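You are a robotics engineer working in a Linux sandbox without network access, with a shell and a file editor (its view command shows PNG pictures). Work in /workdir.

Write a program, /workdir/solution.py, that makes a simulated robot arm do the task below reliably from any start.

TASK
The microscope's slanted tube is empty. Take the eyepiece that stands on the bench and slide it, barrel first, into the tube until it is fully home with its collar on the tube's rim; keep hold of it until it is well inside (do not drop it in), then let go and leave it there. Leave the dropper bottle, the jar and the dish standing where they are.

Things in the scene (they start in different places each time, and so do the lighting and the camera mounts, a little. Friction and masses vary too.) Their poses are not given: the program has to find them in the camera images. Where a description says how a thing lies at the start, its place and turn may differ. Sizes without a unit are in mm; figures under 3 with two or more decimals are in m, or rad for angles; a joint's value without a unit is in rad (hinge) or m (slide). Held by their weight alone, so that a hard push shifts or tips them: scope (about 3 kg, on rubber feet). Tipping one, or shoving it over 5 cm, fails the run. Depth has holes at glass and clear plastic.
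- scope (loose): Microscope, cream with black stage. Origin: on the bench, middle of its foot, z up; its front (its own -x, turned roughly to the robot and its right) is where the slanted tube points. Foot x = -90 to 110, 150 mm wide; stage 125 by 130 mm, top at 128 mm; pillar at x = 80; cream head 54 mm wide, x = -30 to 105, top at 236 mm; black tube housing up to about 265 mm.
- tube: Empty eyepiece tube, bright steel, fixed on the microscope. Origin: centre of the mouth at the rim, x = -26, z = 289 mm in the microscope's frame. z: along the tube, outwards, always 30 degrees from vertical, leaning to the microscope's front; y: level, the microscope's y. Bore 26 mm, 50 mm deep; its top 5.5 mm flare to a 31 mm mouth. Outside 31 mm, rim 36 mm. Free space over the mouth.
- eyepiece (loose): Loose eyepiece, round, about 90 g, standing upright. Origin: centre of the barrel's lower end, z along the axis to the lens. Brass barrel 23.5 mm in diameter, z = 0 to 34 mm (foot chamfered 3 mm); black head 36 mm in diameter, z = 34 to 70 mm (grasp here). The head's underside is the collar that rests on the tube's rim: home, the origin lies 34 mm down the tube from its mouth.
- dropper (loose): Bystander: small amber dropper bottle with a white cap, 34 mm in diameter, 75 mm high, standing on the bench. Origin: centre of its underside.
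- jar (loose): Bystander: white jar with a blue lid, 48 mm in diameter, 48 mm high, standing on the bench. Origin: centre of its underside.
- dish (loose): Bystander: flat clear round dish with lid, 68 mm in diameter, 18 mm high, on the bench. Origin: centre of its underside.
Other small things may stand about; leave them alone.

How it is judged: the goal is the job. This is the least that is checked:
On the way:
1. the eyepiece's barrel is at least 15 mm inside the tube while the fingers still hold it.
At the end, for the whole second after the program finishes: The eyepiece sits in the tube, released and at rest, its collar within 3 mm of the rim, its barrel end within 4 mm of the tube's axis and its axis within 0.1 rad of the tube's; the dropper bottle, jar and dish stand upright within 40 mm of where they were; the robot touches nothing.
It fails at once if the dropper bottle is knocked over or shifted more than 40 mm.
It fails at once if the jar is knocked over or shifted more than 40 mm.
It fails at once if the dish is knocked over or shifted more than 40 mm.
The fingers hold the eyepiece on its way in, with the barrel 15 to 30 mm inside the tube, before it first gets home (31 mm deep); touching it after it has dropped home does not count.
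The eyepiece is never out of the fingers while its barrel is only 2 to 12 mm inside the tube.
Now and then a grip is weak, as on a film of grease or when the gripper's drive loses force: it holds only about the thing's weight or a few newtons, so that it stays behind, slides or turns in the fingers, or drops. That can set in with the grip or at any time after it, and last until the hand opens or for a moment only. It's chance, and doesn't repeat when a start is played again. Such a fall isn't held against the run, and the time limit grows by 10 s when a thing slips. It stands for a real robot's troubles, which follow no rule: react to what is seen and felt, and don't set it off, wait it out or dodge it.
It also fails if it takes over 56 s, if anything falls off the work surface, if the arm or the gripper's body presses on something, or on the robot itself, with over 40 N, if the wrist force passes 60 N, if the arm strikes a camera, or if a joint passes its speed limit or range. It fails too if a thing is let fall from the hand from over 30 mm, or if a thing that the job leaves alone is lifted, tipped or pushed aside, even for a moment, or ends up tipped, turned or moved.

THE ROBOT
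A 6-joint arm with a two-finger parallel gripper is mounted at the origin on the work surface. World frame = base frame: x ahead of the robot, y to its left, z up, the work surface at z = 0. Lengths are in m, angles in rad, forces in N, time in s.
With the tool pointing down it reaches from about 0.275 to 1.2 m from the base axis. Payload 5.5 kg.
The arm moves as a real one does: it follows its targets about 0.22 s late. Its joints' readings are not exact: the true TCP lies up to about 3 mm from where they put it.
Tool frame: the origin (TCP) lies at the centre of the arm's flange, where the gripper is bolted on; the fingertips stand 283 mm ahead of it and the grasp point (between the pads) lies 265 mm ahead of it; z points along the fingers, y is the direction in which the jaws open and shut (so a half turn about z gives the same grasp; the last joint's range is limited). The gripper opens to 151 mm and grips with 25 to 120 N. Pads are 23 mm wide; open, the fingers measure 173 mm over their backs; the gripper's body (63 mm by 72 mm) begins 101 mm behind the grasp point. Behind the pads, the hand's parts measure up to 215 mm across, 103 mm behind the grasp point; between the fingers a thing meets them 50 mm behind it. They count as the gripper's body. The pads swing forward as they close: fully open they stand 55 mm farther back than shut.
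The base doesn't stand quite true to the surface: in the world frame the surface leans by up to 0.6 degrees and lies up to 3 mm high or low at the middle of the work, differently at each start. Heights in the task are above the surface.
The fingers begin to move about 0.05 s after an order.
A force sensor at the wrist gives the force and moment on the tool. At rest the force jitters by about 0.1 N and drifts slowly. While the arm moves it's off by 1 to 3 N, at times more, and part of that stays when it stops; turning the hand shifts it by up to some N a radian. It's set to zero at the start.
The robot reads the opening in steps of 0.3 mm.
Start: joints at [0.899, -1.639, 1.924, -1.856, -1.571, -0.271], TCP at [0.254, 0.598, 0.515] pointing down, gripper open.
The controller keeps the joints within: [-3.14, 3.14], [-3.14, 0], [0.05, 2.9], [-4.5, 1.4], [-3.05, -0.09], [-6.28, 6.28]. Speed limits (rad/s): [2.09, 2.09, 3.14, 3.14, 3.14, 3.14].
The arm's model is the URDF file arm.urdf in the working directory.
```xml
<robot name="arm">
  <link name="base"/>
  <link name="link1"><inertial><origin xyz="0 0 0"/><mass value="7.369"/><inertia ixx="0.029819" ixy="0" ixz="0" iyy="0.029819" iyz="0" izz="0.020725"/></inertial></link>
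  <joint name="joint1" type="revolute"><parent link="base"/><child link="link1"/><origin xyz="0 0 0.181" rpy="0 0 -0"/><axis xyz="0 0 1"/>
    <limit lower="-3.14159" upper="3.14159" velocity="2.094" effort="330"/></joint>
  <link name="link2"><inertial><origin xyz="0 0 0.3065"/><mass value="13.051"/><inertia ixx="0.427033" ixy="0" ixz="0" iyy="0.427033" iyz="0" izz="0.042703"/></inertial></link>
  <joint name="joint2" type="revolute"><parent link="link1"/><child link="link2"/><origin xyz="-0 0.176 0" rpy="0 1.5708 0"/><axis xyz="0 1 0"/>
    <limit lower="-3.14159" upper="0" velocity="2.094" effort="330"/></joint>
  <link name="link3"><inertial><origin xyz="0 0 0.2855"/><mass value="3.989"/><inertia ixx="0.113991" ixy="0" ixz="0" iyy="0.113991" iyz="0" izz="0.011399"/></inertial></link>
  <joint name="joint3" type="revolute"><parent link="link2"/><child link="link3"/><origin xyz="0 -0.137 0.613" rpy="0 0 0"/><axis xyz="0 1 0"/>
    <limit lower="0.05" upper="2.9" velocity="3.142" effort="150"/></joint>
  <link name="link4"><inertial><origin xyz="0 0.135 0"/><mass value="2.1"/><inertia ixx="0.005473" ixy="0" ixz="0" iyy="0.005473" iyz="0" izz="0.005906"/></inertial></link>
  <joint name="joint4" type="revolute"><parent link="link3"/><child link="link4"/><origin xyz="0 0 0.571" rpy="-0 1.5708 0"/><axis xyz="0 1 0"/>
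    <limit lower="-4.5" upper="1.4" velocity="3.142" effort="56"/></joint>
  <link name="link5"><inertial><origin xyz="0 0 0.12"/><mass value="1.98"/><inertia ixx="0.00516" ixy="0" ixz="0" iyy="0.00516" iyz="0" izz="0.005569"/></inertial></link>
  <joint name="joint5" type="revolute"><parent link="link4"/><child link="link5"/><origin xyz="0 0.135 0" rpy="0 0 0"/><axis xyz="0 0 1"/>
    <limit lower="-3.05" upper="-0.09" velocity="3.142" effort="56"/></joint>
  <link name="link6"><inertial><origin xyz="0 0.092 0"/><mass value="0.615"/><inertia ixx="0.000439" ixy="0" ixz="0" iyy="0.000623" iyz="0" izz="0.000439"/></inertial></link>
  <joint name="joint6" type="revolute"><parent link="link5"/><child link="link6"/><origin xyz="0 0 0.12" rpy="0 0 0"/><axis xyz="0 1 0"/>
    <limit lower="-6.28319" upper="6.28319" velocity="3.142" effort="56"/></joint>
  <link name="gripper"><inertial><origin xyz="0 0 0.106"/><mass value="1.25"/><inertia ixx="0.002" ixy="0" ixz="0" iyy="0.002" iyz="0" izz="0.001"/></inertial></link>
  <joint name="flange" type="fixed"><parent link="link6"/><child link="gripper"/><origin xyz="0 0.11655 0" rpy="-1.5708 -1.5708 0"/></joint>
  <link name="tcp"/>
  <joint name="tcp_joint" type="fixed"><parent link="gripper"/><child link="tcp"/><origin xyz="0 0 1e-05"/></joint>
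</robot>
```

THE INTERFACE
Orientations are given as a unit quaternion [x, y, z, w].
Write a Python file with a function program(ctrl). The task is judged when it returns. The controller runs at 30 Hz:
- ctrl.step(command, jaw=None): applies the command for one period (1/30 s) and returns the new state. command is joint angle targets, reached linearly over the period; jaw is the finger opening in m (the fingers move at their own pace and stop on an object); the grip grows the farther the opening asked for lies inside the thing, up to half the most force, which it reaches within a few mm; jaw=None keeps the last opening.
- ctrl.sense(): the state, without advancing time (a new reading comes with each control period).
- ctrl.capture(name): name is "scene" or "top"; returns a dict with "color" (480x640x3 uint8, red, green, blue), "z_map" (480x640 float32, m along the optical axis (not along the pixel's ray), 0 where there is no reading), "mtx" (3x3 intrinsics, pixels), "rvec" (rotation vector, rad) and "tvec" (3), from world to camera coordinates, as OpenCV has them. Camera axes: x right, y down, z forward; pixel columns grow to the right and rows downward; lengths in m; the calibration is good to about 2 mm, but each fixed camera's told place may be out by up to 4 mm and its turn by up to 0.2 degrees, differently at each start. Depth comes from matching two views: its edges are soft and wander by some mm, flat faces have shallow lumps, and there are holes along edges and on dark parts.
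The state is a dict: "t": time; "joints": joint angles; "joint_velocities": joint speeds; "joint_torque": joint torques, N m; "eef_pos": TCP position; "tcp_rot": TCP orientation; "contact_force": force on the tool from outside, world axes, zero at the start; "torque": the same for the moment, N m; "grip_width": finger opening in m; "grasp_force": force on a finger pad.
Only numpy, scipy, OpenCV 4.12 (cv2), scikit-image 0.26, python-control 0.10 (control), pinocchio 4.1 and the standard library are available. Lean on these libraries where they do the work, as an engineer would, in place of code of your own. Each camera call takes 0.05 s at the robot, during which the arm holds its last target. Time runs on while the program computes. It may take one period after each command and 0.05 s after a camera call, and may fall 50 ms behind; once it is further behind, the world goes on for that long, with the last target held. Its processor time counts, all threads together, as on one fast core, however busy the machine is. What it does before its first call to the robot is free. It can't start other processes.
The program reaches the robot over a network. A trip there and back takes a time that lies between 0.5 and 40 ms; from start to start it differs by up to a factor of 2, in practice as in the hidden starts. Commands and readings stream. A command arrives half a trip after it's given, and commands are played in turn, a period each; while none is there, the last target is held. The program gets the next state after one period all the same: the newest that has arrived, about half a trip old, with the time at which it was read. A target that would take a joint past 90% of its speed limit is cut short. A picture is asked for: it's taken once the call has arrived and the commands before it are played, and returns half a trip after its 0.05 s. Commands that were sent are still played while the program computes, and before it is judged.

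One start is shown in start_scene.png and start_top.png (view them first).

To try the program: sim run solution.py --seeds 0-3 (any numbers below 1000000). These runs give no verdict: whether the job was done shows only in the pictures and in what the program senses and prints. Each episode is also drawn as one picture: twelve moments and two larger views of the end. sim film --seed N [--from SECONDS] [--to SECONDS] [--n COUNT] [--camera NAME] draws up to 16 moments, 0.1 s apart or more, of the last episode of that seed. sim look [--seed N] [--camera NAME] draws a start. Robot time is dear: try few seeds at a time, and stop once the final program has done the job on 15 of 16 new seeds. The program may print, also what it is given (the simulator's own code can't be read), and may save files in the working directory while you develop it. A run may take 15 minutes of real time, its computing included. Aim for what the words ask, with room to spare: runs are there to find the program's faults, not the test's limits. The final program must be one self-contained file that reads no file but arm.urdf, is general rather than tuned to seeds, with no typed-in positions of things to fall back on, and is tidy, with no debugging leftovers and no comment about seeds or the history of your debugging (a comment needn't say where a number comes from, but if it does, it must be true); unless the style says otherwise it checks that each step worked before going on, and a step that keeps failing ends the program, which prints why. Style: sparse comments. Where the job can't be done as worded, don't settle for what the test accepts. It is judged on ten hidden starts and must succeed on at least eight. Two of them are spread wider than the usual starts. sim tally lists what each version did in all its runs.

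View /workdir/start_scene.png

View /workdir/start_top.png

```bash
cd /workdir; ls -la; sim --help; sim run --help; sim film --help; sim look --help; nproc; python --version; python -c "import matplotlib; print(matplotlib.__version__)"
```

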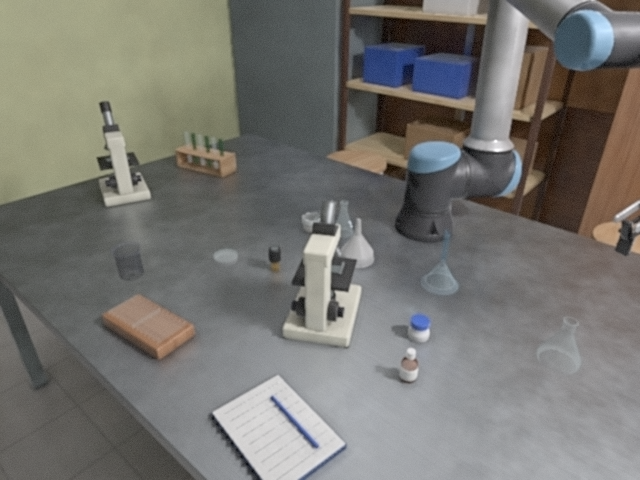

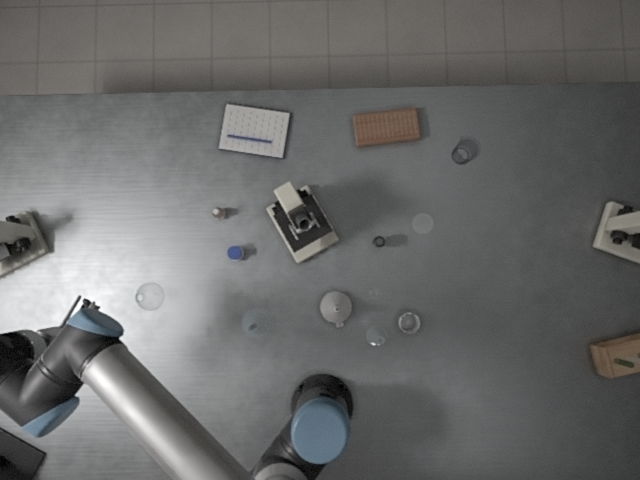

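```text
total 788
drwxr-xr-x  3 agent agent   4096 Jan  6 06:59 .
drwxr-xr-x 23 root  root    4096 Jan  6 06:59 ..
-rw-r--r--  1 agent agent   2861 Jan  1  1970 arm.urdf
drwxr-xr-x  2 agent agent   4096 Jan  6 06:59 pics
-rw-r--r--  1 agent agent 424777 Jan  1  1970 start_scene.png
-rw-r--r--  1 agent agent 361315 Jan  1  1970 start_top.png
usage: sim [-h] {run,look,film,tally} ...

positional arguments:
  {run,look,film,tally}

options:
  -h, --help            show this help message and exit
usage: sim run [-h] [--seeds SEEDS] [--film] program

positional arguments:
  program

options:
  -h, --help     show this help message and exit
  --seeds SEEDS
  --film
usage: sim film [-h] [--seed SEED] [--from START] [--to STOP] [--n N]
                [--camera CAMERA]

options:
  -h, --help       show this help message and exit
  --seed SEED
  --from START
  --to STOP
  --n N
  --camera CAMERA
usage: sim look [-h] [--seed SEED] [--camera CAMERA]

options:
  -h, --help       show this help message and exit
  --seed SEED
  --camera CAMERA
4
Python 3.13.15
3.11.2
```

```bash
cd /workdir; mkdir -p data; cat > cap.py <<'E'
import numpy as np, pickle, os, time
def program(ctrl):
    s=ctrl.sense()
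    out={'s':s,'top':[],'scene':[]}
    for i in range(6):
        for n in ('top','scene'):
            out[n].append(ctrl.capture(n))
    print(s, ctrl.sense()['t'])
    k=0
    fn='data/cap_%.6f.pkl'%abs(out['top'][0]['tvec'][0])
    print(fn)
    pickle.dump(out,open(fn,'wb'))
    for n in ('top','scene'):
        c=out[n][0]; print(n,c['mtx'],c['rvec'],c['tvec'])
E
time sim run cap.py --seeds 0-3; ls -la data pics
```

```text
seed 0: ran (2.21 s, 0.07 s of it while the program computed)
  peaks (forces smoothed over 0.04 s; joint_speed as a share of its limit): {'wrist_N': 0.05, 'joint_speed': 0.0}
  printed:
    {'t': 0.0, 'joints': array([ 0.8989986 , -1.63870054,  1.92420279, -1.85629951, -1.57080043,
           -0.27100388]), 'joint_velocities': array([ 6.18274531e-04, -3.89756296e-04, -1.13910282e-03, -3.64160924e-04,
           -8.26579816e-04, -4.38102042e-05]), 'joint_torque': array([ 1.84642243e-02, -4.07797754e+01, -4.70823921e+01, -4.55003951e+00,
           -2.54972002e-02,  1.69542546e-02]), 'eef_pos': array([0.25361087, 0.59849826, 0.51520929]), 'tcp_rot': array([8.33711401e-01, 5.52200416e-01, 1.07581550e-06, 1.80567790e-06]), 'contact_force': array([0., 0., 0.]), 'torque': array([-7.98158269e-05, -1.12303418e-03,  6.79335057e-04]), 'grasp_force': 0.0, 'grip_width': 0.150699} 0.8333
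    data/cap_0.012826.pkl
    top [[482.17975629   0.         317.05651545]
     [  0.         482.17975629 238.25736487]
     [  0.           0.           1.        ]] [ 2.16873065 -2.18198695  0.09049096] [-0.01282609  0.51435596  1.45717991]
    scene [[467.98063389   0.         330.64305815]
     [  0.         467.98063389 236.29549561]
     [  0.           0.           1.        ]] [ 0.99632133  2.19675024 -1.24875652] [ 0.31740661 -0.03370371  1.55244278]
seed 1: ran (2.18 s)
  peaks (forces smoothed over 0.04 s; joint_speed as a share of its limit): {'wrist_N': 0.05, 'joint_speed': 0.0}
  printed:
    {'t': 0.0, 'joints': array([ 0.89900027, -1.63869891,  1.92420019, -1.8563014 , -1.57079983,
           -0.27099912]), 'joint_velocities': array([ 1.48124955e-06,  2.71568705e-04, -1.09945084e-03, -1.48835781e-05,
            1.35436662e-03,  1.14870306e-03]), 'joint_torque': array([-4.05879392e-01, -4.00203601e+01, -4.72155379e+01, -4.57474674e+00,
            1.32633514e-02,  3.92964567e-02]), 'eef_pos': array([0.25361074, 0.59849989, 0.51521023]), 'tcp_rot': array([8.33712253e-01, 5.52199130e-01, 2.34367114e-06, 1.07882143e-06]), 'contact_force': array([0., 0., 0.]), 'torque': array([0.01301661, 0.00867724, 0.0049048 ]), 'grasp_force': 0.0, 'grip_width': 0.150699} 0.8667
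    data/cap_0.005698.pkl
    top [[482.17975629   0.         317.05651545]
     [  0.         482.17975629 238.25736487]
     [  0.           0.           1.        ]] [ 2.15552916 -2.20024013  0.09434271] [0.00569791 0.51101781 1.47938252]
    scene [[467.98063389   0.         330.64305815]
     [  0.         467.98063389 236.29549561]
     [  0.           0.           1.        ]] [ 1.01026518  2.15363188 -1.26494062] [ 0.30387427 -0.03267706  1.53105473]
seed 2: ran (2.11 s)
  peaks (forces smoothed over 0.04 s; joint_speed as a share of its limit): {'wrist_N': 0.07, 'joint_speed': 0.0}
  printed:
    {'t': 0.0, 'joints': array([ 0.8990027 , -1.63869892,  1.92420146, -1.85629968, -1.57080172,
           -0.27099762]), 'joint_velocities': array([-0.00030754, -0.00051327,  0.00071538,  0.00012916,  0.00061082,
           -0.00103441]), 'joint_torque': array([ 1.31698752e-01, -4.10568963e+01, -4.70471053e+01, -4.54372949e+00,
           -1.95441039e-02, -3.02880224e-02]), 'eef_pos': array([0.25360911, 0.59849994, 0.51520918]), 'tcp_rot': array([8.33711996e-01, 5.52199517e-01, 1.21989231e-06, 2.43731258e-06]), 'contact_force': array([0., 0., 0.]), 'torque': array([-0.00019982,  0.00189103,  0.00142601]), 'grasp_force': 0.0, 'grip_width': 0.150699} 0.8
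    data/cap_0.025711.pkl
    top [[482.17975629   0.         317.05651545]
     [  0.         482.17975629 238.25736487]
     [  0.           0.           1.        ]] [ 2.19626608 -2.16746558  0.11734415] [-0.02571123  0.5143212   1.479736  ]
    scene [[467.98063389   0.         330.64305815]
     [  0.         467.98063389 236.29549561]
     [  0.           0.           1.        ]] [ 1.02170833  2.1880116  -1.28177239] [ 0.3414377  -0.04482025  1.55676177]
seed 3: ran (2.23 s)
  peaks (forces smoothed over 0.04 s; joint_speed as a share of its limit): {'wrist_N': 0.04, 'joint_speed': 0.0}
  printed:
    {'t': 0.0, 'joints': array([ 0.89900095, -1.63869923,  1.92419925, -1.85629964, -1.57079754,
           -0.27100011]), 'joint_velocities': array([-0.0004975 ,  0.00059593,  0.0013754 , -0.00060389,  0.00080484,
           -0.00056476]), 'joint_torque': array([ 5.21287828e-01, -4.12773485e+01, -4.70261452e+01, -4.49080192e+00,
            2.86243833e-02, -6.04177024e-03]), 'eef_pos': array([0.25361009, 0.59850019, 0.51521085]), 'tcp_rot': array([8.33711794e-01, 5.52199823e-01, 1.75355996e-06, 6.68329629e-08]), 'contact_force': array([0., 0., 0.]), 'torque': array([-0.01024725,  0.001605  ,  0.00781174]), 'grasp_force': 0.0, 'grip_width': 0.150699} 0.925
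    data/cap_0.001081.pkl
    top [[482.17975629   0.         317.05651545]
     [  0.         482.17975629 238.25736487]
     [  0.           0.           1.        ]] [ 2.20258837 -2.15247702  0.06925017] [1.08071540e-03 4.91272324e-01 1.48457841e+00]
    scene [[467.98063389   0.         330.64305815]
     [  0.         467.98063389 236.29549561]
     [  0.           0.           1.        ]] [ 1.02366758  2.19234939 -1.26314206] [ 0.33576619 -0.04950478  1.54826213]
4 run
data:
total 100840
drwxr-xr-x 2 agent agent     4096 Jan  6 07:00 .
drwxr-xr-x 5 agent agent     4096 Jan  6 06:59 ..
-rw-r--r-- 1 agent agent 25809492 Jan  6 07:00 cap_0.001081.pkl
-rw-r--r-- 1 agent agent 25809492 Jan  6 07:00 cap_0.005698.pkl
-rw-r--r-- 1 agent agent 25809492 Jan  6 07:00 cap_0.012826.pkl
-rw-r--r-- 1 agent agent 25809492 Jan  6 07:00 cap_0.025711.pkl

pics:
total 8
drwxr-xr-x 2 agent agent 4096 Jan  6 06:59 .
drwxr-xr-x 5 agent agent 4096 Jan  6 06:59 ..

real	0m19.376s
user	0m0.033s
sys	0m0.008s
```

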